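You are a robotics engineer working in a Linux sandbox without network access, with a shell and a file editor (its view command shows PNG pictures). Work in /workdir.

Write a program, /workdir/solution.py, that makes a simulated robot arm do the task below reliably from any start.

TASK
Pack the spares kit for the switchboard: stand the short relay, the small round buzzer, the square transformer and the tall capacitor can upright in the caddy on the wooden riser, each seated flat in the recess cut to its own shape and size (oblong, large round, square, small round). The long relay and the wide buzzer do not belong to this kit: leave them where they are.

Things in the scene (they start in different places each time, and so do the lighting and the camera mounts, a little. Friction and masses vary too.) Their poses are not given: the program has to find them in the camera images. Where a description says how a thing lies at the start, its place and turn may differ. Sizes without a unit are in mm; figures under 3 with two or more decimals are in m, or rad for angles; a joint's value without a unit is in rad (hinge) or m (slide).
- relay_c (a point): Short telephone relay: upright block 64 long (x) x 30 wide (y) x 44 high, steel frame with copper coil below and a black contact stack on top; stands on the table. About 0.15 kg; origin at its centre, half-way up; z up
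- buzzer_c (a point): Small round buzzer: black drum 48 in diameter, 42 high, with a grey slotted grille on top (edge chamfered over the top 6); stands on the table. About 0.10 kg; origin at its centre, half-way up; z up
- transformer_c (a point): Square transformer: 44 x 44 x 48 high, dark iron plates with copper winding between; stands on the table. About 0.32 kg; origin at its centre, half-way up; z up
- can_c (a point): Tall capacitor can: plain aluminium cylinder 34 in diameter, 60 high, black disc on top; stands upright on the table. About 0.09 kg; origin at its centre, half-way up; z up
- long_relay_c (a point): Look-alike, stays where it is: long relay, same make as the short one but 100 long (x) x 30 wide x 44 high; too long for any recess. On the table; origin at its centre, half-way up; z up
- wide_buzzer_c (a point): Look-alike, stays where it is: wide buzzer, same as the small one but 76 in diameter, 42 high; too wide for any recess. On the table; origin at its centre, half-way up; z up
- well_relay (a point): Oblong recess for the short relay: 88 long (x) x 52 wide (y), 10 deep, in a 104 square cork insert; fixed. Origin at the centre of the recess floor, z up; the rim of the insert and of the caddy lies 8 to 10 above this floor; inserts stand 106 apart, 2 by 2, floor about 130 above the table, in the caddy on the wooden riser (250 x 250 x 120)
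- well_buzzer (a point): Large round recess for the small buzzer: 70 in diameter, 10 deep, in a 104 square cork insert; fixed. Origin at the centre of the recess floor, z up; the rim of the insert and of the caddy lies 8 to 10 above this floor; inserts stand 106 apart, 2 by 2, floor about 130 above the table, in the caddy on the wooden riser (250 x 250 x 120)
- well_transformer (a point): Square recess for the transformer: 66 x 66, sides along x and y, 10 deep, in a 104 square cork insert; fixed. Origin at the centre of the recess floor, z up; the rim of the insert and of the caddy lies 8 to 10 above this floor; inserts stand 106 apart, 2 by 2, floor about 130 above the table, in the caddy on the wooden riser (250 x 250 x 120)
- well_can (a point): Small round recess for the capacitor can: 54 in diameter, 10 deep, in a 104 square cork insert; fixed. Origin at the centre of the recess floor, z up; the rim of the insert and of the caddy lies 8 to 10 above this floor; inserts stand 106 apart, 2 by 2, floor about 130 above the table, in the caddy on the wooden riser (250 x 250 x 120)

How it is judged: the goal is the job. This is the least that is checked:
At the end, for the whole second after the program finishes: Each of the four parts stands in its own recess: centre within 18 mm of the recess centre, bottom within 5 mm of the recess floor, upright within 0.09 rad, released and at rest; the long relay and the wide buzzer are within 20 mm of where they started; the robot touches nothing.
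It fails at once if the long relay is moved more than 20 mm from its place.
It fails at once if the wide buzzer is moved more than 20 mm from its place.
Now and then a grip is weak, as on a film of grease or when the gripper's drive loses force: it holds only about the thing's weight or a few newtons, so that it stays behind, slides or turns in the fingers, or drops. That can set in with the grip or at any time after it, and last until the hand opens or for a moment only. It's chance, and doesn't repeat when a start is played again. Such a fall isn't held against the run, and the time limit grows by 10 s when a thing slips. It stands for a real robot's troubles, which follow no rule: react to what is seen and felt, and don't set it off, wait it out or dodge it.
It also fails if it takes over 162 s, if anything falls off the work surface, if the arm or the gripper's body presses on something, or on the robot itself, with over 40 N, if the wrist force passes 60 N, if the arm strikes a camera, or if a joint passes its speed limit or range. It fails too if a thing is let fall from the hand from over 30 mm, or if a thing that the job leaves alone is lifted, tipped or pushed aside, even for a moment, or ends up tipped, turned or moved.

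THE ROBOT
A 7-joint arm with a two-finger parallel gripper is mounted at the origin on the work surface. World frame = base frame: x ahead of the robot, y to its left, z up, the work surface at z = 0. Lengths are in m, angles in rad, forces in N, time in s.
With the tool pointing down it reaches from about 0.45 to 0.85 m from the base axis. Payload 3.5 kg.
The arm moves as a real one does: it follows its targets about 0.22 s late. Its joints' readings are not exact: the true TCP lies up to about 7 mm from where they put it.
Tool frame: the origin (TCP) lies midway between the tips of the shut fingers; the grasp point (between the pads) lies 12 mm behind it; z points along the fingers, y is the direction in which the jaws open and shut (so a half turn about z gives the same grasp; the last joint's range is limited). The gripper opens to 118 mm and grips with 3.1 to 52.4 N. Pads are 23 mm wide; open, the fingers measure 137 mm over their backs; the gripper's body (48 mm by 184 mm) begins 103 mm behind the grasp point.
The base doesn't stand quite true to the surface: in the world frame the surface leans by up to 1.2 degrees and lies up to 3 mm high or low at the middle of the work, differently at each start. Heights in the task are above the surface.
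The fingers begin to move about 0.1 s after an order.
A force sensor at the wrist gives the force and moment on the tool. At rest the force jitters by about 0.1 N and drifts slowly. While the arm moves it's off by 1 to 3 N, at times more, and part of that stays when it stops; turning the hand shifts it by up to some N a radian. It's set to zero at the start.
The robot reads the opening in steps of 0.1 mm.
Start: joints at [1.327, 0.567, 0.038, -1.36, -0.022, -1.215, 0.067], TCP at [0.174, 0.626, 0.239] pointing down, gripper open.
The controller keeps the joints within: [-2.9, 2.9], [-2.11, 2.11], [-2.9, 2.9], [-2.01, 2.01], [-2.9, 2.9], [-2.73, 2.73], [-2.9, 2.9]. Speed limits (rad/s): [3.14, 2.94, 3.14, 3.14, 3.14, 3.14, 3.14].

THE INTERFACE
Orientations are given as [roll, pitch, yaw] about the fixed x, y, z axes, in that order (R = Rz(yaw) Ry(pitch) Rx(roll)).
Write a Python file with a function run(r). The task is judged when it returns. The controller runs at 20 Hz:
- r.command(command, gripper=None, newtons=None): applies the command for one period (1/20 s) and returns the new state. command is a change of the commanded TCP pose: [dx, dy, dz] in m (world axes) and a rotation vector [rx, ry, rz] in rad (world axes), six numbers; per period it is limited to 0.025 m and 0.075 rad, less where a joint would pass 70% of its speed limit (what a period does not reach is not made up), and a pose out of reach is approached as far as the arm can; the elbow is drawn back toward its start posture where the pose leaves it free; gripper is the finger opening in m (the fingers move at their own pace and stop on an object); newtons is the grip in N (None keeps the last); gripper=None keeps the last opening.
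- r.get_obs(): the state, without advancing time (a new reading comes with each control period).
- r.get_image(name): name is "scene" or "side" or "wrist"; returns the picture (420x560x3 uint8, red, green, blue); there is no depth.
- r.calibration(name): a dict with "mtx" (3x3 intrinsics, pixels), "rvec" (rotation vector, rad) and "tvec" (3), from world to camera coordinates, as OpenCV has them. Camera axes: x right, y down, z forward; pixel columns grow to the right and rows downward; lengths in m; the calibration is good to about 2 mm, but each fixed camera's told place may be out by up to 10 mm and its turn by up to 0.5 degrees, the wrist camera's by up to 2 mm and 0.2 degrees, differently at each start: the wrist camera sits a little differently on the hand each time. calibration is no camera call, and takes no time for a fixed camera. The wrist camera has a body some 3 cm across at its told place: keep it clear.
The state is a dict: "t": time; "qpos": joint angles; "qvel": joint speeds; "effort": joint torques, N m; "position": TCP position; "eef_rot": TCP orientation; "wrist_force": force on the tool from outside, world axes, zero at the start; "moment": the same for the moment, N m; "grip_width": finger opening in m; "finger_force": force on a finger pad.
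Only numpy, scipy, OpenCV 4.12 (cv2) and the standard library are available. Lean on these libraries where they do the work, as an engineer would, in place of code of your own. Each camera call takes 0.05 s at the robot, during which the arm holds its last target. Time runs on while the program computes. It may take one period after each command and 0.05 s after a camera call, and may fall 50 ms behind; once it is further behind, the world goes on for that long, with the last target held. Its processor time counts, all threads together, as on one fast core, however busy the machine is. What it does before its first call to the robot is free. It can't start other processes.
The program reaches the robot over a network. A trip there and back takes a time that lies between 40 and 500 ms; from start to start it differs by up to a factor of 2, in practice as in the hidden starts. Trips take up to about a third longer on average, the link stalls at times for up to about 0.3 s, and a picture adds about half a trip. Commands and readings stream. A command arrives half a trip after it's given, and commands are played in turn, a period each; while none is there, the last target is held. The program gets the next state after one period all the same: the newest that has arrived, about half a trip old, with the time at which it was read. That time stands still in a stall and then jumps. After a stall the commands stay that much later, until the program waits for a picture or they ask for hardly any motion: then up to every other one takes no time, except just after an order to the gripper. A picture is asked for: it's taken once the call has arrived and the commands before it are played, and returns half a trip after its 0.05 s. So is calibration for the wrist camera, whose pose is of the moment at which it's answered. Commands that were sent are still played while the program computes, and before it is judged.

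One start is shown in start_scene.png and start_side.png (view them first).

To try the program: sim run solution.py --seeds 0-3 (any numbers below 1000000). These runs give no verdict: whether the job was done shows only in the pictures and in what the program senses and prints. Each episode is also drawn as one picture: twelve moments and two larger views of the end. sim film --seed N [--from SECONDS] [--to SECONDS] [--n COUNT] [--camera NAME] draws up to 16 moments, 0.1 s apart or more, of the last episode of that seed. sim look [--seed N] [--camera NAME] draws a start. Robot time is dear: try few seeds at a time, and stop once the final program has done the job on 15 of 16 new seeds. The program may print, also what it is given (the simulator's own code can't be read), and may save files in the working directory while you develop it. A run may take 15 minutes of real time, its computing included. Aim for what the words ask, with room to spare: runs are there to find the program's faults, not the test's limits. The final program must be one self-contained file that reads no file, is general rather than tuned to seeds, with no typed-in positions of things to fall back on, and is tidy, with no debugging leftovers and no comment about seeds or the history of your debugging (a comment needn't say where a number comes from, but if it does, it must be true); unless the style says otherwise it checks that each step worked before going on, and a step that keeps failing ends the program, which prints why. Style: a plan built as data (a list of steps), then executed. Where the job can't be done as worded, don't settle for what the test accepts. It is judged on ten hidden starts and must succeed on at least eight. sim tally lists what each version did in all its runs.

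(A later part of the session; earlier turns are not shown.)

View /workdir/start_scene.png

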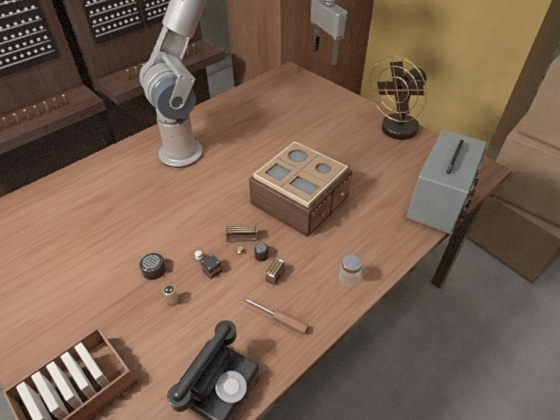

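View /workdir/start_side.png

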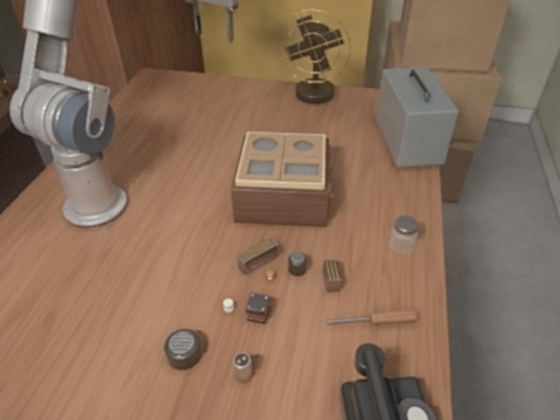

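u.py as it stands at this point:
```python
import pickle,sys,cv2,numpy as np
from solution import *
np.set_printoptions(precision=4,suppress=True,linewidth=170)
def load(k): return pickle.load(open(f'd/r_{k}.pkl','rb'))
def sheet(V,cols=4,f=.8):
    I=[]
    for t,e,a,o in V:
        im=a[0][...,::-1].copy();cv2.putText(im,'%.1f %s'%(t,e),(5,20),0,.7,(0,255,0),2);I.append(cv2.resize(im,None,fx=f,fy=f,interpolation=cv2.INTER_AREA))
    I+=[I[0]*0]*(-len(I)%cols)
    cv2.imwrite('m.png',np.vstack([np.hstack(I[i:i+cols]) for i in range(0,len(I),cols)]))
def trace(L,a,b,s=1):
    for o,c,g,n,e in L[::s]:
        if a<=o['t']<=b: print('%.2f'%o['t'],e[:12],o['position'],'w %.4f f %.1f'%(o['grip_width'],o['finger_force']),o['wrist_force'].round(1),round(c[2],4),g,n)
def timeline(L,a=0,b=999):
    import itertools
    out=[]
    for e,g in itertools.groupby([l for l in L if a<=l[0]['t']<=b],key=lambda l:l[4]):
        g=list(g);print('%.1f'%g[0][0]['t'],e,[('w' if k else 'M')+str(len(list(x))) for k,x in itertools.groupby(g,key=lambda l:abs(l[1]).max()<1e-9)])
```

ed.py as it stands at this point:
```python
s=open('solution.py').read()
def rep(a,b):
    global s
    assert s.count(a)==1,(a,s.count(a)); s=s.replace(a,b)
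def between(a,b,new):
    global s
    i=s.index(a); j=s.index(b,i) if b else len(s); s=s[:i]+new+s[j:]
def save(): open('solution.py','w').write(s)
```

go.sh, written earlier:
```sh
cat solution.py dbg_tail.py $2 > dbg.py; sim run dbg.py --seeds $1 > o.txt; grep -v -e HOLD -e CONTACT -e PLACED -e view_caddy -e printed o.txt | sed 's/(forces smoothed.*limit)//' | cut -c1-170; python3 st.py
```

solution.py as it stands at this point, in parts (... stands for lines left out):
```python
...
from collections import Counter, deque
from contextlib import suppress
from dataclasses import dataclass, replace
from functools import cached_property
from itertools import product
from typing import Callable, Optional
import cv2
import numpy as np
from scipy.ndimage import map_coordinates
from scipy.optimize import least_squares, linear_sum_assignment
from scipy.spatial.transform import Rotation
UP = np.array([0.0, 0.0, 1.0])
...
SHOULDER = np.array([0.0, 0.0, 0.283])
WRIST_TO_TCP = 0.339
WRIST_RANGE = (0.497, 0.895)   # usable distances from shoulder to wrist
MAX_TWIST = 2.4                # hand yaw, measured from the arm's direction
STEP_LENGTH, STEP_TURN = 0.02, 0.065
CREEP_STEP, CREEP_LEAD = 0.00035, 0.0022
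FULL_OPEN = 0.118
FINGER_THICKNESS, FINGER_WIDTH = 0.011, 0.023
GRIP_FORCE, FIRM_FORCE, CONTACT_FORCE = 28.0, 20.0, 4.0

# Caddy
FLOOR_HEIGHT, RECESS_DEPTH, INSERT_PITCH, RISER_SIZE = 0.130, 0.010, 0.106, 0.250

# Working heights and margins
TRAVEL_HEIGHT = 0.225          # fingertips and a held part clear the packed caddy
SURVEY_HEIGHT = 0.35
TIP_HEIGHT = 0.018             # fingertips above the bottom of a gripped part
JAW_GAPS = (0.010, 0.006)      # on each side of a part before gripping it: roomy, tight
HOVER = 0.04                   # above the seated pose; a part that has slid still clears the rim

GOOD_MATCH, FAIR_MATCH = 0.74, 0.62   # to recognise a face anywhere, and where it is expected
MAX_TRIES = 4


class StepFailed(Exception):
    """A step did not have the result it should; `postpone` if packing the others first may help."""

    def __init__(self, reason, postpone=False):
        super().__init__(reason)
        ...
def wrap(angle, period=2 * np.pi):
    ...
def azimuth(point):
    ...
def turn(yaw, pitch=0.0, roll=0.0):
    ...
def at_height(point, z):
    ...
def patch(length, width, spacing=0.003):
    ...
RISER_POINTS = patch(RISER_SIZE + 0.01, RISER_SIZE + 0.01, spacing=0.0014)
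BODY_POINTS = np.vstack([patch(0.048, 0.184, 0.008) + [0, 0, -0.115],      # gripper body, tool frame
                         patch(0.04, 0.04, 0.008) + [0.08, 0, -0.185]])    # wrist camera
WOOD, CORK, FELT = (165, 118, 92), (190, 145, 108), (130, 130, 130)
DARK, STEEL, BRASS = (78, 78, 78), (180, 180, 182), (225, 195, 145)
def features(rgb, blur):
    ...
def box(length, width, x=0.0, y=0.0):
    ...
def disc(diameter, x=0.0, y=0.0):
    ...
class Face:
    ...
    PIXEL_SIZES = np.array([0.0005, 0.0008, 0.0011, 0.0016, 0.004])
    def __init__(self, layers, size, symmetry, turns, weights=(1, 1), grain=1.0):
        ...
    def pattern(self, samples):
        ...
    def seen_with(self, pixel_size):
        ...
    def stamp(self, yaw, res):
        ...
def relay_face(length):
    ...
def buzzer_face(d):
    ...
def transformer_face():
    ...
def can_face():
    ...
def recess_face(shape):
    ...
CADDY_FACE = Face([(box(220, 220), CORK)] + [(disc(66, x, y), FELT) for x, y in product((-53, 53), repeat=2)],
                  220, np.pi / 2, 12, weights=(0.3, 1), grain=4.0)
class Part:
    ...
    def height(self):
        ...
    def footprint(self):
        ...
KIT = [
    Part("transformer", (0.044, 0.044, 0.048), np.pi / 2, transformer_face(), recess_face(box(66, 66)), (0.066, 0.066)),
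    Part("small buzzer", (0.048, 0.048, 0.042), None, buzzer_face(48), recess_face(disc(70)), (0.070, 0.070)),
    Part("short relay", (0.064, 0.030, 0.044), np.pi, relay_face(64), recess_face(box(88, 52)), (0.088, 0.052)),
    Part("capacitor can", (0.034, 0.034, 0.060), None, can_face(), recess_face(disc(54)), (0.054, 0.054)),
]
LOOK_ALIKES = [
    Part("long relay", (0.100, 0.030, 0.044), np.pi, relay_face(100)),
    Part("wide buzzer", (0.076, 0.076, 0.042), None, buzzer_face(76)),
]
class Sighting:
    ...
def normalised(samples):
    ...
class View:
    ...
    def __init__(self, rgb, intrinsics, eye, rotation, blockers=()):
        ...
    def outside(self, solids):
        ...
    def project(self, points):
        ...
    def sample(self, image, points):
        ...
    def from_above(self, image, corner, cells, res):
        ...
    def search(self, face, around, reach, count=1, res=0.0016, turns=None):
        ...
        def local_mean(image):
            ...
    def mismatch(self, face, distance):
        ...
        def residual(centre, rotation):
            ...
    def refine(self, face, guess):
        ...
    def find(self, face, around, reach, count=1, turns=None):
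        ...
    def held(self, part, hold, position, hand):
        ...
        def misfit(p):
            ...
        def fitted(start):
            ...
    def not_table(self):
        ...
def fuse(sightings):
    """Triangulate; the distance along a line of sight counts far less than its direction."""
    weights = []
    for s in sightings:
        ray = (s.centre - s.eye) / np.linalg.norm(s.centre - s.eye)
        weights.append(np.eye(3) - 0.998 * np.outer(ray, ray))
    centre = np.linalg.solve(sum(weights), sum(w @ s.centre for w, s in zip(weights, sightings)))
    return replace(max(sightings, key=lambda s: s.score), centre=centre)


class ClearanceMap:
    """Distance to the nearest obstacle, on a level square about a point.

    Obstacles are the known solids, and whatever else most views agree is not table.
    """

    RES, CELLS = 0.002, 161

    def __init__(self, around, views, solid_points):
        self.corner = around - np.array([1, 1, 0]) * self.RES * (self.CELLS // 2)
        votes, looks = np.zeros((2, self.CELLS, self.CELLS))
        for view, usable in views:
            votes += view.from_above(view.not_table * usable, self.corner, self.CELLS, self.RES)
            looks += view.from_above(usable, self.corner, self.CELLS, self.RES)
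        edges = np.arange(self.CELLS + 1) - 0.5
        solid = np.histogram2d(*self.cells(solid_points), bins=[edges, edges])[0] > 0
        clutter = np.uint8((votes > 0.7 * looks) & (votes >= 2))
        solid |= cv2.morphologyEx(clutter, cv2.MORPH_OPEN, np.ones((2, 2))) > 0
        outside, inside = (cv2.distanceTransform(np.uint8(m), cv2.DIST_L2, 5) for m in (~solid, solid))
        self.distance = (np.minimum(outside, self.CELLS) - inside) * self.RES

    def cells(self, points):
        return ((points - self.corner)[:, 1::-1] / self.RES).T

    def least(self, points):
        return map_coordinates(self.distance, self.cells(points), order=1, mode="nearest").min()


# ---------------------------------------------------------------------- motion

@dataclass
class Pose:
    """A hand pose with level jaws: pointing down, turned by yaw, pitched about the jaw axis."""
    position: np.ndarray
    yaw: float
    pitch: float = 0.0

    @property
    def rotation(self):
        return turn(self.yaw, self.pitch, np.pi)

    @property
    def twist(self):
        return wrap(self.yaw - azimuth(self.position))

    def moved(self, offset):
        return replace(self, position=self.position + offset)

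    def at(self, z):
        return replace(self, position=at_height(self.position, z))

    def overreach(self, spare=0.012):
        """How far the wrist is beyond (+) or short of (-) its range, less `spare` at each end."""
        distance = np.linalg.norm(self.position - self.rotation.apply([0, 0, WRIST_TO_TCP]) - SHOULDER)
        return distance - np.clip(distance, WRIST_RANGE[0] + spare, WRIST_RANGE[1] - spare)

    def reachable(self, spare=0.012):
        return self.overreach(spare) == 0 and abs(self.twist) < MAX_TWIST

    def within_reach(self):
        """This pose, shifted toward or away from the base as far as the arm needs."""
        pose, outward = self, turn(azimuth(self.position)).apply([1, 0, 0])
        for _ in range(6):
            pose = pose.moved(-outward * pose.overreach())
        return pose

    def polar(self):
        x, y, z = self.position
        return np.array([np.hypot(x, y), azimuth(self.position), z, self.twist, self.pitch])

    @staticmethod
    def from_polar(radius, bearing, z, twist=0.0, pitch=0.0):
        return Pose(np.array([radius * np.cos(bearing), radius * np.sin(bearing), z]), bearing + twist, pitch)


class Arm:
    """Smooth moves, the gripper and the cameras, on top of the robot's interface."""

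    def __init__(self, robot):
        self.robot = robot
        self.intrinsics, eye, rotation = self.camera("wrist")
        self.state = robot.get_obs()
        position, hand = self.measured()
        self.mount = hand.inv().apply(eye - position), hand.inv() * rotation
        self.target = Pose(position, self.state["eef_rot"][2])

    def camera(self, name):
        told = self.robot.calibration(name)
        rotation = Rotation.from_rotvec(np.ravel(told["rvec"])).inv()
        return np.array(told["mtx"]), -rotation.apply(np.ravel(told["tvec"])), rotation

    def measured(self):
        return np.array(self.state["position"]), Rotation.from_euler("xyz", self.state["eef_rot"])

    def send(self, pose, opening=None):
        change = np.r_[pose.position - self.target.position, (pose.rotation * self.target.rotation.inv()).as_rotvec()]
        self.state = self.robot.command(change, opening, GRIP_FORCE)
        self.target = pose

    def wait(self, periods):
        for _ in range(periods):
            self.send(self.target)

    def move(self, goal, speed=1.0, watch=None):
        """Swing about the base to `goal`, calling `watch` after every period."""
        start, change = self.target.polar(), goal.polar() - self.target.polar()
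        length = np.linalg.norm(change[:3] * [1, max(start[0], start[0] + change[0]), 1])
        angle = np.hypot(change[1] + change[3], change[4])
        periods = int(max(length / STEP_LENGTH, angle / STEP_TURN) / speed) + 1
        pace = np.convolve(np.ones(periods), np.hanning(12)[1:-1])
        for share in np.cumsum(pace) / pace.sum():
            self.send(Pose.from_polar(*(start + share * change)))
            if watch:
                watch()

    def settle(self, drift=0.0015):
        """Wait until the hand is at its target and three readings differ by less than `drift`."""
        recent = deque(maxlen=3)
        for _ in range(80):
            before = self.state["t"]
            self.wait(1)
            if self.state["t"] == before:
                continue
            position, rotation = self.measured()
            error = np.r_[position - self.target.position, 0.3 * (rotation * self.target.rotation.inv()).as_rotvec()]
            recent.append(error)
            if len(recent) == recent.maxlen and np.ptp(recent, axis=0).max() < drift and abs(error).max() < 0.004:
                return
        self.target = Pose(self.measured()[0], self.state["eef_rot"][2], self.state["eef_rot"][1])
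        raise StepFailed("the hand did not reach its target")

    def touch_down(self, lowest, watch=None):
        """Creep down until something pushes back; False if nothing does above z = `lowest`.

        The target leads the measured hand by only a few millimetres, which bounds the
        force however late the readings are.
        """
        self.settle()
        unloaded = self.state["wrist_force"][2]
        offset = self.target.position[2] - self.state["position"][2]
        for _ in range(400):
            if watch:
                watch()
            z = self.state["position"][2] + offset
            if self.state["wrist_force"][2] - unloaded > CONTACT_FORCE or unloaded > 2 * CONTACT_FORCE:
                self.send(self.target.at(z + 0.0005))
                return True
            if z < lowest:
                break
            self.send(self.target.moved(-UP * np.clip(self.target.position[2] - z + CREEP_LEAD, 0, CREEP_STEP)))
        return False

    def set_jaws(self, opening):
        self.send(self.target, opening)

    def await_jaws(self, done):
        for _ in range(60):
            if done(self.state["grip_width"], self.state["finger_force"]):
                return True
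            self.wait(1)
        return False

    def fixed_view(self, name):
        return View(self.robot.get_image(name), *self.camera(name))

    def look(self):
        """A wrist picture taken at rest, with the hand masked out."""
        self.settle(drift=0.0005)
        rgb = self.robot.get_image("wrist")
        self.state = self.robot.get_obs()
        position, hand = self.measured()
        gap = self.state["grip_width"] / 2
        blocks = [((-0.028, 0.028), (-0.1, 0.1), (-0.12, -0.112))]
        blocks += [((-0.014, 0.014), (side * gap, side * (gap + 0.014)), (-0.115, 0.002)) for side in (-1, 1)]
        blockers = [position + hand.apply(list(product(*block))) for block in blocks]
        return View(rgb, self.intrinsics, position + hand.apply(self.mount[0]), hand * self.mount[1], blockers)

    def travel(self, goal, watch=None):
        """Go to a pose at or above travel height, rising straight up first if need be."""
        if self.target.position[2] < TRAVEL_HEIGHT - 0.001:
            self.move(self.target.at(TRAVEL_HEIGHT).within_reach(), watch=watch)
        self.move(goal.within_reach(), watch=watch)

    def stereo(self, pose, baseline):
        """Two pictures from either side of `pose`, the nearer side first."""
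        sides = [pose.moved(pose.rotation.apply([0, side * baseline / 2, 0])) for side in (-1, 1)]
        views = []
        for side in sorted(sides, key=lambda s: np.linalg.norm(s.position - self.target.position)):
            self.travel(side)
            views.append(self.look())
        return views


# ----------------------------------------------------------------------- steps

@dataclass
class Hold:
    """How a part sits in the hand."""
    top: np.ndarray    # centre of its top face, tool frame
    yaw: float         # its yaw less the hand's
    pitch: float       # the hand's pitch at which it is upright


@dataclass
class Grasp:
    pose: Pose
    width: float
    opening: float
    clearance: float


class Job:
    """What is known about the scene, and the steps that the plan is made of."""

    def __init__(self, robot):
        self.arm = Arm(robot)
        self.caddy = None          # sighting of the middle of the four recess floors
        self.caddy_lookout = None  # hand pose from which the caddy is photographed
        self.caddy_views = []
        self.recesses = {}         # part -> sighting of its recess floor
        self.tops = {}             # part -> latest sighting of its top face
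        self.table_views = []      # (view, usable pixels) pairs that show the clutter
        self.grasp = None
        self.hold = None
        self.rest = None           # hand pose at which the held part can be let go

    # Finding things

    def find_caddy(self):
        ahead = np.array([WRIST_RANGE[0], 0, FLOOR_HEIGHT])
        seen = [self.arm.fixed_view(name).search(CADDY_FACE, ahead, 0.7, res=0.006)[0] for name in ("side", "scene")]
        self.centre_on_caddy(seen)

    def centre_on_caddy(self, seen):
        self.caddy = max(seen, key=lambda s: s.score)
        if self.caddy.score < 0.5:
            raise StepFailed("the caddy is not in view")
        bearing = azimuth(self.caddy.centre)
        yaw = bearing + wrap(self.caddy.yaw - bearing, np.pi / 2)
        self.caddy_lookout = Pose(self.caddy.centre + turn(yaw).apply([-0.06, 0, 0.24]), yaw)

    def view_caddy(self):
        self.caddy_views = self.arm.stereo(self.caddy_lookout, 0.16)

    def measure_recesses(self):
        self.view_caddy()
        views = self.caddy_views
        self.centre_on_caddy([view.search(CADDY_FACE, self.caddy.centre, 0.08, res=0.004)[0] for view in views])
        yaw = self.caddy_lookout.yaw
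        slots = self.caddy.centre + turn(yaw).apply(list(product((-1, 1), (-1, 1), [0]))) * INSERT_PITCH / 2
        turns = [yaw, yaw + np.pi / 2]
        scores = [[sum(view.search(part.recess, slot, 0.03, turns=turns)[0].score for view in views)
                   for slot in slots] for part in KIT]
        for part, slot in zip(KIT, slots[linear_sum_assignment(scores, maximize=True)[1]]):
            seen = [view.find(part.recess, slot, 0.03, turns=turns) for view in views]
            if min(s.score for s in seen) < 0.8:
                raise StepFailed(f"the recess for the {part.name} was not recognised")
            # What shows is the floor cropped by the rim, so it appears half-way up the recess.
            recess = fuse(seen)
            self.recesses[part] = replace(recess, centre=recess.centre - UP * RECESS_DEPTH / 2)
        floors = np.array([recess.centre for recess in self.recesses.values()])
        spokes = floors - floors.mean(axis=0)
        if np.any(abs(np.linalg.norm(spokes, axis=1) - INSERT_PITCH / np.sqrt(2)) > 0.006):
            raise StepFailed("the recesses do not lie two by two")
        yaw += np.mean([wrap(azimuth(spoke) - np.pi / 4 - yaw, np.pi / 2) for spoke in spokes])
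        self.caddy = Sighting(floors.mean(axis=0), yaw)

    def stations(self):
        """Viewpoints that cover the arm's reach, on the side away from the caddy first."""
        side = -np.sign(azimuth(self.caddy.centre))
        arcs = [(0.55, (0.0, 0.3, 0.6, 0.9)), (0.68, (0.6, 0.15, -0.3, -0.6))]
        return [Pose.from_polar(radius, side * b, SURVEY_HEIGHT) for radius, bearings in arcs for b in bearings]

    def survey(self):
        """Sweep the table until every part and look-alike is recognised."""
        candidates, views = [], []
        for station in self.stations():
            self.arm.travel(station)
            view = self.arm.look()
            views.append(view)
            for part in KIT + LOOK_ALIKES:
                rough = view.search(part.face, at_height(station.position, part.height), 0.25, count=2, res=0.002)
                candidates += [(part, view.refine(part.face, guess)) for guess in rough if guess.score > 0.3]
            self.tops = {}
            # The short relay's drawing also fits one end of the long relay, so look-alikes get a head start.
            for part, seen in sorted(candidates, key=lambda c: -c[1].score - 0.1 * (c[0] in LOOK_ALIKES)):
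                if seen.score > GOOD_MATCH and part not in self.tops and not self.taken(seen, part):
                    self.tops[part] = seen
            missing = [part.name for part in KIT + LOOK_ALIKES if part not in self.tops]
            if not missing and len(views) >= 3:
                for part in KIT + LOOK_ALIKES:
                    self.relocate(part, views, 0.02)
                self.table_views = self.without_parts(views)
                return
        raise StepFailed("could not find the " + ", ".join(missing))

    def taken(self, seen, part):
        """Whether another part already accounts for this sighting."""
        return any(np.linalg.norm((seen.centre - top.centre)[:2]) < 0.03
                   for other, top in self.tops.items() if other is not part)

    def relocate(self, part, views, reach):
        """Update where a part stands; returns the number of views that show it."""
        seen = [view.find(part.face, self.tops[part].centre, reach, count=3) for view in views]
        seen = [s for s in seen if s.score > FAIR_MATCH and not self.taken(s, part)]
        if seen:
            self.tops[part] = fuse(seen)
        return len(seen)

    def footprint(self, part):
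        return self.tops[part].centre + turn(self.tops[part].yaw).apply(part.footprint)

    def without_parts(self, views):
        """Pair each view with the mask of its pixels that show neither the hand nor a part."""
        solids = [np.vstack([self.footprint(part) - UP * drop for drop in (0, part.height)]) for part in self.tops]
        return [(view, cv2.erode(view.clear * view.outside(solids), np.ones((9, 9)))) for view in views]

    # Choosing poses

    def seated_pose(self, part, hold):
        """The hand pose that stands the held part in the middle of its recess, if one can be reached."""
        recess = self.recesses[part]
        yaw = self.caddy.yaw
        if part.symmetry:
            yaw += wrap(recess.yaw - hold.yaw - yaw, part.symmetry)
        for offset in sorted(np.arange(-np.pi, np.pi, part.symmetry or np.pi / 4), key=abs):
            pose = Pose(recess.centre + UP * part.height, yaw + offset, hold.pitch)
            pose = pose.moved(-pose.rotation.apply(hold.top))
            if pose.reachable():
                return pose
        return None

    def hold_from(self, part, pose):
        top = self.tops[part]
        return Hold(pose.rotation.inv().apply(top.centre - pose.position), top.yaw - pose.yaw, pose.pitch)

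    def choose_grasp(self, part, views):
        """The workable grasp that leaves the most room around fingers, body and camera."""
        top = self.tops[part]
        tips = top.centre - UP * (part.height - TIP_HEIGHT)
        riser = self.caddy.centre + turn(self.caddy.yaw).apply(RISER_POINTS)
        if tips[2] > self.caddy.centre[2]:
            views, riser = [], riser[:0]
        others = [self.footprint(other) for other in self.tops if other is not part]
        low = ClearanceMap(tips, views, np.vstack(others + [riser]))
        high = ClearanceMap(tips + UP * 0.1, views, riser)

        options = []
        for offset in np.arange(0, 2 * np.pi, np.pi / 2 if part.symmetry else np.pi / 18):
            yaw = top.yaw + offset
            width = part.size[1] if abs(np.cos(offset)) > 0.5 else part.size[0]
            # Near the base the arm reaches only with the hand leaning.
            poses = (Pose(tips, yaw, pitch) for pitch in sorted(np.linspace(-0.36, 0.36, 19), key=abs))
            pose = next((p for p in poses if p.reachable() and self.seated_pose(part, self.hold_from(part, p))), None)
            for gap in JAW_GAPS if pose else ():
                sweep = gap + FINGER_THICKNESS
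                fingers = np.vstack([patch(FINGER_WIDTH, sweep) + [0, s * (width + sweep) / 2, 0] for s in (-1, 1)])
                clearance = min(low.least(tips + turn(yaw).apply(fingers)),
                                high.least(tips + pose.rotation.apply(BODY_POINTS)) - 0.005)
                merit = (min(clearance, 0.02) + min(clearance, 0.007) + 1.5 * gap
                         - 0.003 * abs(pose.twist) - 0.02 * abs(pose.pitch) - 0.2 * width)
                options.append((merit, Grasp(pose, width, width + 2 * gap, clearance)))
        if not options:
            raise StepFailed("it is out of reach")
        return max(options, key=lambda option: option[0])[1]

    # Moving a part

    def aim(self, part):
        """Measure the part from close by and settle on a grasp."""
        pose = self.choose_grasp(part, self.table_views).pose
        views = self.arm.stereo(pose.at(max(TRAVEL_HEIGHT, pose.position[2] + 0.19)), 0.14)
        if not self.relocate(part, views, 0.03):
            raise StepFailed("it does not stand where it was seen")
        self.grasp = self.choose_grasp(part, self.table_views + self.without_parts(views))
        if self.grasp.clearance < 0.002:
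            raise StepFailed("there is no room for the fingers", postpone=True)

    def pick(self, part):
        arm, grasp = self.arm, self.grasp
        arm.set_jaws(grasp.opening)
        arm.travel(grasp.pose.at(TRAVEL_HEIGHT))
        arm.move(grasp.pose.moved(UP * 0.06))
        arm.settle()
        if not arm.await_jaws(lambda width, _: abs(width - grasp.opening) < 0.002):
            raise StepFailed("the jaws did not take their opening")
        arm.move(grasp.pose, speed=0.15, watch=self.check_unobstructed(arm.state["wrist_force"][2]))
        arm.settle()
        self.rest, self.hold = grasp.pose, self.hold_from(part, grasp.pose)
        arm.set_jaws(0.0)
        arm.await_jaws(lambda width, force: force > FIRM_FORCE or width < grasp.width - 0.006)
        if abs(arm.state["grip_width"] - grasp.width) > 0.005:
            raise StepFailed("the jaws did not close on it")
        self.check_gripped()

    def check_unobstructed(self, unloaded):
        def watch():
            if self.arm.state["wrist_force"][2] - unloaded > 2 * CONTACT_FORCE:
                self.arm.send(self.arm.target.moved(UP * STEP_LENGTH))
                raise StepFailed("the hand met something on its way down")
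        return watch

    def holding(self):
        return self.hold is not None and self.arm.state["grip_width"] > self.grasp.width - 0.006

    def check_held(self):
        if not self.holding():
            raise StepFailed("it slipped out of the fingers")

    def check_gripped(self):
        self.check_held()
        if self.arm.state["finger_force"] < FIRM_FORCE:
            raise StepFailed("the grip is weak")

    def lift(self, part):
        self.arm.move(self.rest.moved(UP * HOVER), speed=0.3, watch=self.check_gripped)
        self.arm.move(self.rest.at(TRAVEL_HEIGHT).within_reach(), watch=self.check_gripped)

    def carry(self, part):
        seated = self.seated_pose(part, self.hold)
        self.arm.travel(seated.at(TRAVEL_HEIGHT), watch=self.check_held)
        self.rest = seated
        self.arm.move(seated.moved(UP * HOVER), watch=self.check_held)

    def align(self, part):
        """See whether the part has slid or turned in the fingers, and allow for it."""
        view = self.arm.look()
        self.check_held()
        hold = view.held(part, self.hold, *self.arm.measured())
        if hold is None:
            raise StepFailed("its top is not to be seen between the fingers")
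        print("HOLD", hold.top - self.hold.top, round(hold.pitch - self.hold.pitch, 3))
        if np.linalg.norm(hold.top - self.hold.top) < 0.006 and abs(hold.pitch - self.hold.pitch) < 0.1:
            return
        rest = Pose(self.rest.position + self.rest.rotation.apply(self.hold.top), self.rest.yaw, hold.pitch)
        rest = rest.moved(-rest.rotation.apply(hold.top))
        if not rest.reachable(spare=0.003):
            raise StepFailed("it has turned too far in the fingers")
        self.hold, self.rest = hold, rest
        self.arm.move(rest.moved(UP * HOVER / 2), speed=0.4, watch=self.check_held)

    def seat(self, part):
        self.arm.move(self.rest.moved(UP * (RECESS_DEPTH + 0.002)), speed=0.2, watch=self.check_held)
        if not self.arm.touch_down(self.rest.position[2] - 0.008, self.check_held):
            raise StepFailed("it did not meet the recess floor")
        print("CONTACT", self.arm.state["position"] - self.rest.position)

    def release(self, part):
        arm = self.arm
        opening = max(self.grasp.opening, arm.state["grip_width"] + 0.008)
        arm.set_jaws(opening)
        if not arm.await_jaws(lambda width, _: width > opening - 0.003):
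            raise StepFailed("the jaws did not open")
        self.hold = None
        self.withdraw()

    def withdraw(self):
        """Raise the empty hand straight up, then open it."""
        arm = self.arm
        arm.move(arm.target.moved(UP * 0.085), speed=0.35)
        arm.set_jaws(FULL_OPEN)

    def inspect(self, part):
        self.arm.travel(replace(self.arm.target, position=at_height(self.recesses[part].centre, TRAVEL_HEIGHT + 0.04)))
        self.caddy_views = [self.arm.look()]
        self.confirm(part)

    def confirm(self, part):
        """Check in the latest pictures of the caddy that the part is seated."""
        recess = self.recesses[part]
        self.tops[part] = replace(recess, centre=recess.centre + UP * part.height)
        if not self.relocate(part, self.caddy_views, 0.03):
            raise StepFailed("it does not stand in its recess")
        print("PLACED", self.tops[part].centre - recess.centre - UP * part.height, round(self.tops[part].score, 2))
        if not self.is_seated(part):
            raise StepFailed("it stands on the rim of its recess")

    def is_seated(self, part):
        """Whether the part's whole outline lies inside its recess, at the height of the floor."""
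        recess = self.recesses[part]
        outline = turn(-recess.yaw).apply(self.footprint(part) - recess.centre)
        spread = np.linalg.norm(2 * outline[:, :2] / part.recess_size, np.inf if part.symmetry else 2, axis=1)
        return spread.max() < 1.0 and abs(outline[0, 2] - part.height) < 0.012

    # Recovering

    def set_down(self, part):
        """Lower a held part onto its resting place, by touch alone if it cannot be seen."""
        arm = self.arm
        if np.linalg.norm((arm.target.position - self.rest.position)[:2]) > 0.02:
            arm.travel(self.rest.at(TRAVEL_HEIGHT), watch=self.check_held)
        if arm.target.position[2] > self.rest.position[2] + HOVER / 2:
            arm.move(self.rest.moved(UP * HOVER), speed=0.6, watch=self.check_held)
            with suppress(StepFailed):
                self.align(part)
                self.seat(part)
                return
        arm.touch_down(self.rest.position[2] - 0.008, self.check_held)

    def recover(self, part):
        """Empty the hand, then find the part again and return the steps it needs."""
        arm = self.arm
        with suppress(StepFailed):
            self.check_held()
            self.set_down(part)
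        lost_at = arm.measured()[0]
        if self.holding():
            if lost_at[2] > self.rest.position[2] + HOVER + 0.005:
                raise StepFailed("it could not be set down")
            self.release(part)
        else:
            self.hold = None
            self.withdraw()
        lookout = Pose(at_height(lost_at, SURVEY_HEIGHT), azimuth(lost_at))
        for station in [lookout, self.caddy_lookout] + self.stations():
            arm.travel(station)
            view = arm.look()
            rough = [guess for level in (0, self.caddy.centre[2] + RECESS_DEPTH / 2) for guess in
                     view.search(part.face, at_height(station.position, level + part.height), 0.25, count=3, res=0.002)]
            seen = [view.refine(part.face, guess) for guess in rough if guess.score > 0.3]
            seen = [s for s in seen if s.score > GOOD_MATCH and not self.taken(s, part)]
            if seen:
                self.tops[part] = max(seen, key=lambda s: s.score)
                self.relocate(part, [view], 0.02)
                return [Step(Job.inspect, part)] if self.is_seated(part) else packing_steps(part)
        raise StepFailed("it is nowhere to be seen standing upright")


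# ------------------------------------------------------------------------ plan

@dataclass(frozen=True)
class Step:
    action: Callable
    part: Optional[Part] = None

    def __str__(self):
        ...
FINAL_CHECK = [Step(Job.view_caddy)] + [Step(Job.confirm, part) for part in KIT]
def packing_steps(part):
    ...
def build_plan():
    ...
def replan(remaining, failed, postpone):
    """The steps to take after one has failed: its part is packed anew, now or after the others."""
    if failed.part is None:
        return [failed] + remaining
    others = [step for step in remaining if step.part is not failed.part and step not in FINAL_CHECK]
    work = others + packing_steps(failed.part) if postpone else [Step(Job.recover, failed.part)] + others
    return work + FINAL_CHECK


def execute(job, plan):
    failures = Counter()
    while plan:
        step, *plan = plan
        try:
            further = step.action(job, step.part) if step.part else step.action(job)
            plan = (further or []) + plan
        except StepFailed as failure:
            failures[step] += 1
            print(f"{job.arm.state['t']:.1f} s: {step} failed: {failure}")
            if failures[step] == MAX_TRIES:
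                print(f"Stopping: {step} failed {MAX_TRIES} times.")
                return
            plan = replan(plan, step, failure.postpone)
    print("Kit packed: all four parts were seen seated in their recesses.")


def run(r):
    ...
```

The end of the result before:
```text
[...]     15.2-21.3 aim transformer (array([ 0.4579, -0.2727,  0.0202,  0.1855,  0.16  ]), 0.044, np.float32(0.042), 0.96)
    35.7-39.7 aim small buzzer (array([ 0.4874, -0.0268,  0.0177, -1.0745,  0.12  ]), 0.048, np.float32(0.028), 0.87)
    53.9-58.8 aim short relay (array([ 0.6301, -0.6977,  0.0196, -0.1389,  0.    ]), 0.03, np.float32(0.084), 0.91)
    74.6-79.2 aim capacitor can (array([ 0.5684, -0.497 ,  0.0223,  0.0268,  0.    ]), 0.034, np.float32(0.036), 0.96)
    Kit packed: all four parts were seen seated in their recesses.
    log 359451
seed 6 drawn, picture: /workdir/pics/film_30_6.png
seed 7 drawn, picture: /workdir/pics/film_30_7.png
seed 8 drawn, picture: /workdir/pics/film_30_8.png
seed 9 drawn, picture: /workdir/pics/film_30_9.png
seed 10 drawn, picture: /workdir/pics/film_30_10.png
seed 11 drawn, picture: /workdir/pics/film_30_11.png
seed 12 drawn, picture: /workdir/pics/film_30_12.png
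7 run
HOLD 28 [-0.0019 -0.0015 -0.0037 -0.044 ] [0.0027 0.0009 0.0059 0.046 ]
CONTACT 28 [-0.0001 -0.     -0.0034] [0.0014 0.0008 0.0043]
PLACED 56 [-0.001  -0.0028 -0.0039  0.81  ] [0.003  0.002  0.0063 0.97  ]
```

```bash
cd /workdir; python3 -c "
from u import *
V,L=load(391432);timeline(L,18,67);trace(L,22.4,24.5);trace(L,24.5,44,20)
V,L=load(346440);trace(L,43,65,25)
"
```

View /workdir/pics/film_30_11.png

```text
18.0 aim transformer ['w2']
18.5 pick transformer ['w1', 'M30', 'w9', 'M30', 'w12']
22.6 lift transformer ['M4']
22.8 recover transformer ['w3', 'M8', 'w392']
42.9 release transformer ['w7', 'M22', 'w1', 'M32', 'w13']
47.1 aim transformer ['M17', 'w15', 'M17', 'w10']
50.6 pick transformer ['w1', 'M30', 'w9', 'M30', 'w12']
54.7 lift transformer ['M34']
56.4 carry transformer ['M53']
59.0 align transformer ['w9', 'M11']
60.2 seat transformer ['M11', 'w4', 'M52']
63.6 release transformer ['w7', 'M22', 'w1']
65.1 inspect transformer ['M11', 'w8']
66.3 aim small buzzer ['M14']
22.41 pick transfo [ 0.6168 -0.3381  0.0169] w 0.0576 f 0.0 [-0.3  0.   0. ] 0.0 None 28.0
22.46 pick transfo [ 0.6168 -0.3382  0.0169] w 0.0479 f 0.0 [-0.2 -0.3  0. ] 0.0 None 28.0
22.51 pick transfo [ 0.6168 -0.3383  0.0169] w 0.0439 f 27.9 [-0.5 -1.5 -1.2] 0.0 None 28.0
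22.56 lift transfo [ 0.6168 -0.3382  0.0168] w 0.0439 f 27.9 [0.1 0.2 0.6] 0.0001 None 28.0
22.61 lift transfo [ 0.6168 -0.3383  0.0168] w 0.0439 f 27.9 [0.  0.2 1. ] 0.0004 None 28.0
22.66 lift transfo [ 0.6168 -0.3383  0.0168] w 0.0439 f 27.9 [-0.1  0.1  1. ] 0.001 None 28.0
22.71 lift transfo [ 0.6168 -0.3383  0.0168] w 0.0439 f 12.2 [-0.2 -0.5 -0.2] 0.0018 None 28.0
22.76 recover tran [ 0.6168 -0.3383  0.0168] w 0.0439 f 7.2 [-0.1 -0.5 -0.3] 0.0 None 28.0
22.81 recover tran [ 0.6168 -0.3383  0.0168] w 0.0439 f 6.8 [-0.3 -0.3 -0.2] 0.0 None 28.0
22.86 recover tran [ 0.6168 -0.3383  0.0168] w 0.0439 f 6.7 [-0.1 -0.3 -0.4] 0.0 None 28.0
22.91 recover tran [ 0.6168 -0.3383  0.0168] w 0.0439 f 6.7 [-0.2 -0.3 -0.3] -0.0003 None 28.0
22.96 recover tran [ 0.6168 -0.3383  0.0168] w 0.0439 f 6.7 [-0.2 -0.2 -0.4] -0.0003 None 28.0
23.01 recover tran [ 0.6168 -0.3383  0.0168] w 0.0439 f 6.7 [-0.2 -0.3 -0.3] -0.0003 None 28.0
23.06 recover tran [ 0.6168 -0.3383  0.0168] w 0.0439 f 6.7 [-0.2 -0.4 -0.2] -0.0003 None 28.0
23.11 recover tran [ 0.6168 -0.3383  0.0168] w 0.0439 f 6.7 [-0.3 -0.3 -0.3] -0.0003 None 28.0
23.16 recover tran [ 0.6166 -0.3382  0.0168] w 0.0439 f 6.7 [-0.  -1.2 -0. ] -0.0003 None 28.0
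23.21 recover tran [ 0.6164 -0.338   0.0168] w 0.0439 f 6.7 [-0.  -0.6 -0.1] -0.0001 None 28.0
23.26 recover tran [ 0.6163 -0.338   0.0168] w 0.0439 f 6.7 [ 0.2 -0.7  0.1] -0.0 None 28.0
23.31 recover tran [ 0.6163 -0.338   0.0168] w 0.0439 f 6.7 [ 0.1 -0.6  0.1] 0.0 None 28.0
23.36 recover tran [ 0.6162 -0.338   0.0168] w 0.0439 f 6.7 [ 0.1 -0.6  0. ] 0.0 None 28.0
23.41 recover tran [ 0.6162 -0.3381  0.0168] w 0.0439 f 6.7 [0.3 0.2 0.3] 0.0 None 28.0
23.45 recover tran [ 0.6161 -0.3382  0.0169] w 0.0439 f 6.7 [-0.2  0.1 -0.5] 0.0 None 28.0
23.51 recover tran [ 0.6161 -0.3381  0.0169] w 0.0439 f 6.7 [-0.2 -0.1 -0.6] 0.0 None 28.0
23.56 recover tran [ 0.6161 -0.3381  0.0169] w 0.0439 f 6.7 [-0.3 -0.2 -0.6] 0.0 None 28.0
23.61 recover tran [ 0.6161 -0.3381  0.0169] w 0.0439 f 6.7 [-0.2 -0.3 -0.5] 0.0 None 28.0
23.66 recover tran [ 0.6161 -0.3381  0.0169] w 0.0439 f 6.7 [-0.4 -0.2 -0.7] 0.0 None 28.0
23.71 recover tran [ 0.6161 -0.3381  0.0169] w 0.0439 f 6.7 [-0.3 -0.2 -0.5] 0.0 None 28.0
23.76 recover tran [ 0.6161 -0.3381  0.0169] w 0.0439 f 6.7 [-0.3 -0.3 -0.7] 0.0 None 28.0
23.81 recover tran [ 0.6161 -0.3381  0.0169] w 0.0439 f 6.7 [-0.3  0.  -1. ] 0.0 None 28.0
23.86 recover tran [ 0.6162 -0.3381  0.0172] w 0.0439 f 6.7 [-0.1 -0.  -1.1] 0.0 None 28.0
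23.91 recover tran [ 0.6163 -0.3382  0.0175] w 0.0439 f 6.7 [-0.3  0.4 -0.6] 0.0 None 28.0
23.96 recover tran [ 0.6164 -0.3382  0.0176] w 0.0439 f 6.7 [-0.2  0.1 -0.6] 0.0 None 28.0
24.01 recover tran [ 0.6164 -0.3382  0.0177] w 0.0439 f 6.7 [-0.1  0.2 -0.6] 0.0 None 28.0
24.06 recover tran [ 0.6164 -0.3382  0.0177] w 0.0439 f 6.7 [ 0.2 -0.1 -0.6] 0.0 None 28.0
24.11 recover tran [ 0.6163 -0.3382  0.0178] w 0.0439 f 6.7 [ 0.1 -0.5 -0.1] 0.0 None 28.0
24.16 recover tran [ 0.6163 -0.3382  0.0178] w 0.0439 f 6.7 [ 0.1 -0.6 -0.2] 0.0 None 28.0
24.20 recover tran [ 0.6163 -0.3382  0.0178] w 0.0439 f 6.7 [ 0.2 -0.5 -0.1] 0.0 None 28.0
24.26 recover tran [ 0.6163 -0.3382  0.0177] w 0.0439 f 6.7 [ 0.2 -0.5 -0.2] 0.0 None 28.0
24.31 recover tran [ 0.6163 -0.3382  0.0177] w 0.0439 f 6.7 [ 0.1 -0.5  0.1] 0.0 None 28.0
24.36 recover tran [ 0.6163 -0.3382  0.0177] w 0.0439 f 6.7 [ 0.2 -0.5 -0.1] 0.0 None 28.0
24.41 recover tran [ 0.6163 -0.3382  0.0177] w 0.0439 f 6.7 [ 0.2 -0.6 -0.1] 0.0 None 28.0
24.46 recover tran [ 0.6163 -0.3382  0.0177] w 0.0439 f 6.7 [ 0.2 -0.5 -0.1] 0.0 None 28.0
25.01 recover tran [ 0.6163 -0.3382  0.0178] w 0.0439 f 6.7 [ 0.1 -0.5 -0.1] 0.0 None 28.0
26.01 recover tran [ 0.6165 -0.3387  0.0181] w 0.0439 f 6.7 [-0.8 -0.1 -0.4] 0.0 None 28.0
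27.01 recover tran [ 0.6168 -0.3382  0.0181] w 0.0439 f 6.7 [-0.7 -0.9 -0.7] 0.0 None 28.0
28.01 recover tran [ 0.6169 -0.338   0.018 ] w 0.0439 f 6.7 [-0.6 -0.9 -0.1] 0.0 None 28.0
29.01 recover tran [ 0.6169 -0.338   0.018 ] w 0.0439 f 6.7 [-0.7 -0.8  0. ] 0.0 None 28.0
30.01 recover tran [ 0.6169 -0.338   0.0181] w 0.0439 f 6.7 [-0.8 -0.8  0.1] 0.0 None 28.0
31.01 recover tran [ 0.6171 -0.3381  0.0177] w 0.0439 f 6.7 [-0.4  0.2  0.5] 0.0 None 28.0
32.01 recover tran [ 0.6172 -0.3381  0.0177] w 0.0439 f 6.7 [-0.4  0.2  0.6] 0.0 None 28.0
33.01 recover tran [ 0.6171 -0.3381  0.0177] w 0.0439 f 6.7 [-0.4  0.4  0.6] 0.0 None 28.0
34.01 recover tran [ 0.6171 -0.338   0.0177] w 0.0439 f 6.7 [-0.4  0.1  0.5] 0.0 None 28.0
35.01 recover tran [ 0.6171 -0.3381  0.0177] w 0.0439 f 6.7 [-0.3  0.3  0.4] 0.0 None 28.0
36.01 recover tran [ 0.6171 -0.3381  0.0177] w 0.0439 f 6.7 [-0.4  0.3  0.4] 0.0 None 28.0
37.01 recover tran [ 0.6172 -0.3381  0.0177] w 0.0439 f 6.7 [-0.5  0.3  0.4] 0.0 None 28.0
38.01 recover tran [ 0.6171 -0.3381  0.0177] w 0.0439 f 6.7 [-0.4  0.4  0.3] 0.0 None 28.0
39.01 recover tran [ 0.6172 -0.3381  0.0177] w 0.0439 f 6.7 [-0.4  0.3  0.3] 0.0 None 28.0
40.01 recover tran [ 0.6171 -0.3381  0.0177] w 0.0439 f 6.7 [-0.5  0.5  0.3] 0.0 None 28.0
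41.01 recover tran [ 0.6172 -0.3381  0.0177] w 0.0439 f 6.7 [-0.3  0.5  0.4] 0.0 None 28.0
42.00 recover tran [ 0.6172 -0.3381  0.0177] w 0.0439 f 6.7 [-0.3  0.4  0.5] 0.0 None 28.0
43.01 release tran [ 0.6171 -0.3381  0.0177] w 0.0439 f 6.7 [-0.4  0.3  0.3] 0.0 None 28.0
43.84 recover smal [ 0.5601 -0.2854  0.0177] w 0.0474 f 7.8 [ 0.2  0.9 -0.3] 0.0 None 28.0
45.09 recover smal [ 0.5608 -0.2852  0.0186] w 0.0474 f 7.8 [-0.2  0.3  0.9] 0.0 None 28.0
46.34 recover smal [ 0.5611 -0.2846  0.0185] w 0.0474 f 7.8 [-0.1  0.2  0.8] 0.0 None 28.0
47.59 recover smal [ 0.5607 -0.285   0.0185] w 0.0474 f 7.8 [0.3 0.9 0.5] 0.0 None 28.0
48.84 recover smal [ 0.5607 -0.285   0.0185] w 0.0474 f 7.8 [0.2 1.  0.6] 0.0 None 28.0
50.09 recover smal [ 0.5607 -0.285   0.0185] w 0.0474 f 7.8 [0.3 1.  0.5] 0.0 None 28.0
51.34 recover smal [ 0.5608 -0.2851  0.0189] w 0.0474 f 7.8 [ 0.1  0.6 -0.7] 0.0 None 28.0
52.59 recover smal [ 0.5608 -0.2851  0.0189] w 0.0474 f 7.8 [-0.1  0.7 -0.6] 0.0 None 28.0
53.84 recover smal [ 0.5608 -0.2851  0.0189] w 0.0474 f 7.8 [-0.   0.8 -0.6] 0.0 None 28.0
55.09 recover smal [ 0.5608 -0.2851  0.0189] w 0.0474 f 7.8 [-0.1  0.9 -0.7] 0.0 None 28.0
56.34 recover smal [ 0.5608 -0.2851  0.0189] w 0.0474 f 7.8 [-0.   0.5 -0.7] 0.0 None 28.0
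57.59 recover smal [ 0.5608 -0.2851  0.0189] w 0.0474 f 7.8 [-0.   0.7 -0.8] 0.0 None 28.0
58.84 recover smal [ 0.5608 -0.2851  0.0189] w 0.0474 f 7.8 [ 0.   0.8 -0.7] 0.0 None 28.0
60.09 recover smal [ 0.5608 -0.2851  0.0189] w 0.0474 f 7.8 [-0.   0.8 -0.7] 0.0 None 28.0
61.34 recover smal [ 0.5608 -0.2851  0.0189] w 0.0474 f 7.8 [-0.2  0.5 -0.7] 0.0 None 28.0
62.59 recover smal [ 0.5608 -0.2851  0.019 ] w 0.0474 f 7.8 [-0.1  0.6 -0.8] 0.0 None 28.0
63.84 release smal [ 0.5608 -0.2851  0.019 ] w 0.0680 f 0.0 [0.1 0.6 0. ] 0.0021 None 28.0
```

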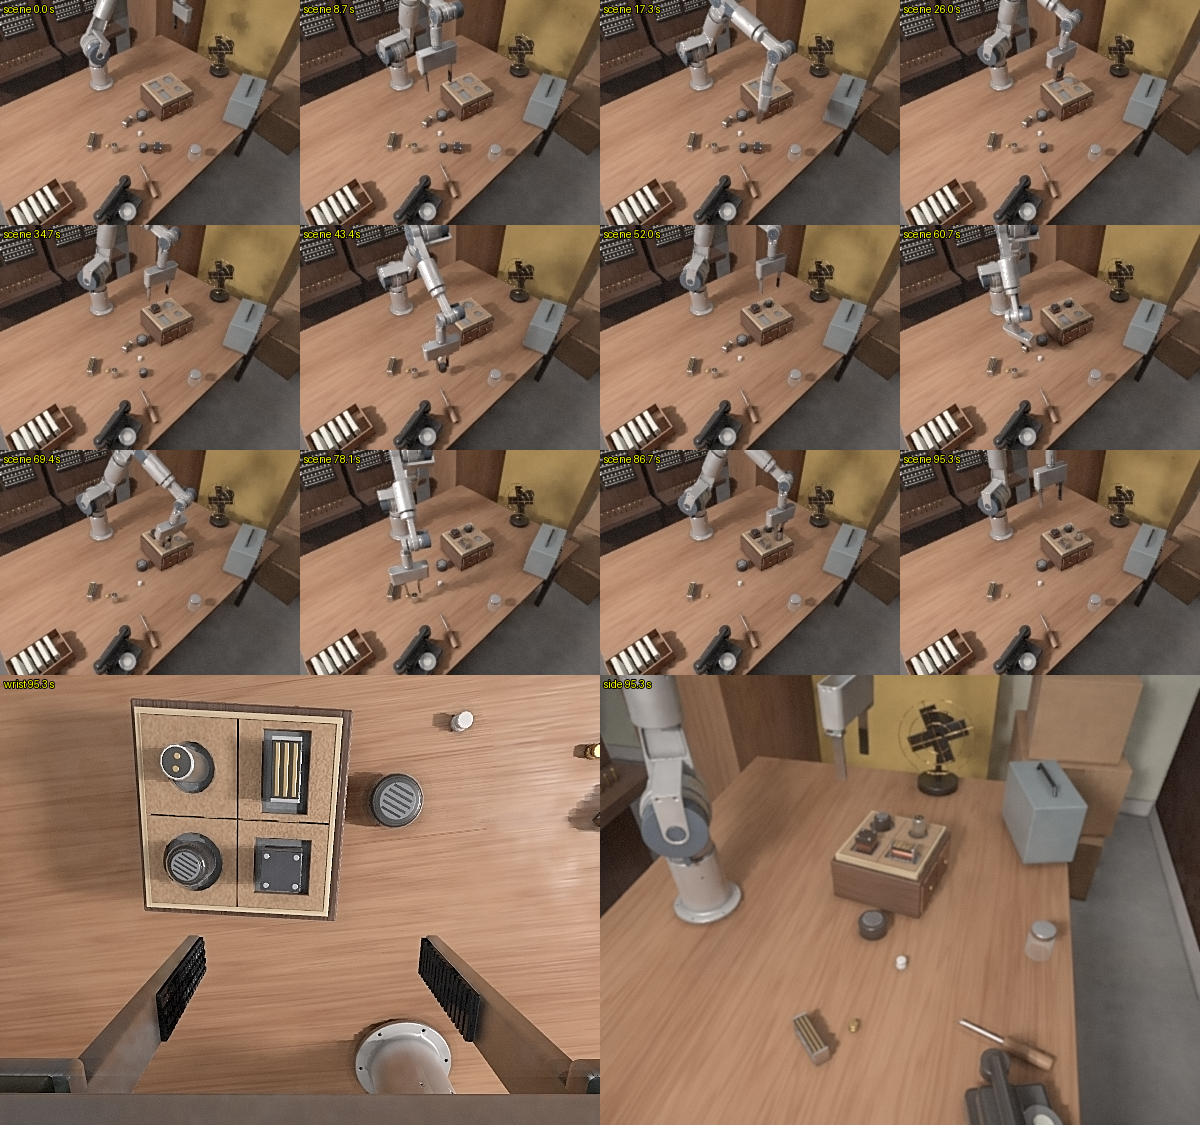

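```bash
cd /workdir; cat > p6.py <<'E'
from ed import *
rep('''        offset = self.target.position[2] - self.state["position"][2]
        for _ in range(400):''','''        offset = np.clip(self.target.position[2] - self.state["position"][2], -0.0015, 0)
        for _ in range(300):''')
rep('''            self.send(self.target.moved(-UP * np.clip(self.target.position[2] - z + CREEP_LEAD, 0, CREEP_STEP)))''','''            step = np.clip(self.target.position[2] - z + CREEP_LEAD, CREEP_STEP / 10, CREEP_STEP)
            self.send(self.target.moved(-UP * step))''')
rep("        arm.touch_down(self.rest.position[2] - 0.008, self.check_held)","        arm.touch_down(self.rest.position[2] - 0.002, self.check_held)")
rep("TRAVEL_HEIGHT = 0.225 ","TRAVEL_HEIGHT = 0.235 ")
rep("arm.move(arm.target.moved(UP * 0.085), speed","arm.move(arm.target.moved(UP * 0.085).within_reach(), speed")
between("                fingers = np.vstack","                                high.least",'''                fingers = np.vstack([patch(FINGER_WIDTH, sweep) + [0, side * (width + sweep) / 2, -behind]
                                     for side, behind in product((-1, 1), (0, 0.04))])
                clearance = min(low.least(tips + pose.rotation.apply(fingers)),
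''')
rep("MAX_TRIES = 4\n","")
rep("    part: Optional[Part] = None\n","    part: Optional[Part] = None\n    tries: int = 4\n")
rep("== MAX_TRIES","== step.tries");rep("{MAX_TRIES} times.","{step.tries} times: {failure}.")
rep("[Step(Job.recover, failed.part)]","[Step(Job.recover, failed.part, tries=2)]")
save()
E
python3 p6.py
cat >> dbg_tail.py <<'E'
_M = []; _G = []
_ci = ClearanceMap.__init__
def _cinit(self, *a): _ci(self, *a); _M.append(self)
ClearanceMap.__init__ = _cinit
_cg = Job.choose_grasp
def _choose(self, part, views):
    g = _cg(self, part, views)
    if views is not self.table_views:
        v = views[-1][0]; _G.append((v.from_above(v.rgb, _M[-2].corner, 322, .001), _M[-2].distance, _M[-1].distance, g.pose.yaw, g.opening, g.clearance))
    return g
Job.choose_grasp = _choose
_run2 = run
def run(r):
    key = int(abs(r.calibration('scene')['tvec'][0]) * 1e6)
    _run2(r)
    pickle.dump((_G, _V[0][2][0], r.get_image('side')), open('/workdir/d/g_%d.pkl' % key, 'wb'))
E
cat > inj.py <<'E'

# faults for development: open the jaws at chosen moments
_plan = {'carry transformer': 46, 'lift small buzzer': 26, 'carry short relay': 12, 'carry capacitor can': 34}
_n = Counter(); _cmd = _P.command; _open = [0]
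def _command(s, c, g=None, n=None):
    e = _E[-1] if _E else ''; _n[e] += 1
    if _plan.get(e) == _n[e]: g = _L[-1][0]['grip_width'] + .004; _open[0] = 6; print('INJECT', e, _L[-1][0]['t'])
    elif _open[0]:
        _open[0] -= 1
        if not _open[0]: g = 0.0
    return _cmd(s, c, g, n)
_P.command = _command
E
sh go.sh 13-15 inj.py
```

```text
seed 13: ran (95.79 s, 10.06 s of it while the program computed)
  peaks : {'wrist_N': 3.95, 'joint_speed': 0.31}
    5.2-13.4 survey  ([('long re', 0.97), ('wide bu', 0.9), ('short r', 0.97), ('transfo', 0.95), ('capacit', 0.95), ('small b', 0.8)], 3)
    13.4-18.9 aim transformer (array([ 0.6094, -0.6207,  0.0144,  0.4059,  0.    ]), 0.044, np.float32(0.016), 0.96)
    INJECT carry transformer 27.725
    28.9 s: align (transformer) failed: it slipped out of the fingers
    33.6-37.7 aim small buzzer (array([ 0.4382,  0.1174,  0.0187, -0.6508,  0.28  ]), 0.048, np.float32(0.026), 0.88)
    INJECT lift small buzzer 43.375
    43.6 s: lift (small buzzer) failed: the grip is weak
    69.4 s: recover (small buzzer) failed: it is nowhere to be seen standing upright
    93.9 s: recover (small buzzer) failed: it is nowhere to be seen standing upright
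    Stopping: recover (small buzzer) failed 2 times: it is nowhere to be seen standing upright.
    log 357515
seed 14: ran (135.77 s, 16.38 s of it while the program computed)
  peaks : {'wrist_N': 21.96, 'joint_speed': 0.26}
    4.8-15.5 survey  ([('long re', 0.97), ('wide bu', 0.89), ('short r', 0.97), ('capacit', 0.96), ('transfo', 0.94), ('small b', 0.91)], 4)
    15.5-21.1 aim transformer (array([ 0.5017,  0.0129,  0.0188, -0.5422,  0.04  ]), 0.044, np.float32(0.018), 0.96)
    35.5-40.4 aim small buzzer (array([ 0.5791, -0.8025,  0.0193,  0.0522,  0.    ]), 0.048, np.float32(0.062), 0.89)
    INJECT lift small buzzer 45.8667
    46.1 s: lift (small buzzer) failed: the grip is weak
    49.0-52.8 aim small buzzer (array([ 0.5742, -0.8118,  0.0178,  0.0724,  0.    ]), 0.048, np.float32(0.063), 0.89)
    69.5-74.0 aim short relay (array([ 0.5206, -0.6108,  0.016 ,  0.4514,  0.    ]), 0.03, np.float32(0.043), 0.92)
    INJECT carry short relay 80.4917
    81.1 s: carry (short relay) failed: it slipped out of the fingers
    107.5 s: recover (short relay) failed: it is nowhere to be seen standing upright
    133.7 s: recover (short relay) failed: it is nowhere to be seen standing upright
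    Stopping: recover (short relay) failed 2 times: it is nowhere to be seen standing upright.
    log 385685
seed 15: ran (91.18 s, 9.89 s of it while the program computed)
  peaks : {'wrist_N': 4.55, 'joint_speed': 0.39}
    4.7-13.1 survey  ([('long re', 0.95), ('short r', 0.97), ('wide bu', 0.86), ('transfo', 0.94), ('capacit', 0.94), ('small b', 0.85)], 3)
    13.1-18.4 aim transformer (array([ 0.4674, -0.3548,  0.0133, -0.6269,  0.16  ]), 0.044, np.float32(0.031), 0.97)
    INJECT carry transformer 26.5417
    27.1 s: carry (transformer) failed: it slipped out of the fingers
    31.9-35.9 aim small buzzer (array([0.4767, 0.1022, 0.0136, 0.0488, 0.12  ]), 0.048, np.float32(0.033), 0.9)
    INJECT lift small buzzer 41.3667
    41.6 s: lift (small buzzer) failed: the grip is weak
    65.6 s: recover (small buzzer) failed: it is nowhere to be seen standing upright
    89.5 s: recover (small buzzer) failed: it is nowhere to be seen standing upright
    Stopping: recover (small buzzer) failed 2 times: it is nowhere to be seen standing upright.
    log 392743
seed 13 drawn, picture: /workdir/pics/film_33_13.png
seed 14 drawn, picture: /workdir/pics/film_33_14.png
seed 15 drawn, picture: /workdir/pics/film_33_15.png
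3 run
HOLD 2 [-0.0019  0.0002  0.0022  0.008 ] [-0.0009  0.0004  0.0046  0.019 ]
CONTACT 2 [0.0002 0.0003 0.0021] [0.0002 0.0003 0.0033]
PLACED 4 [-0.0083 -0.0038 -0.0032  0.84  ] [0.0043 0.0008 0.0029 0.95  ]
```

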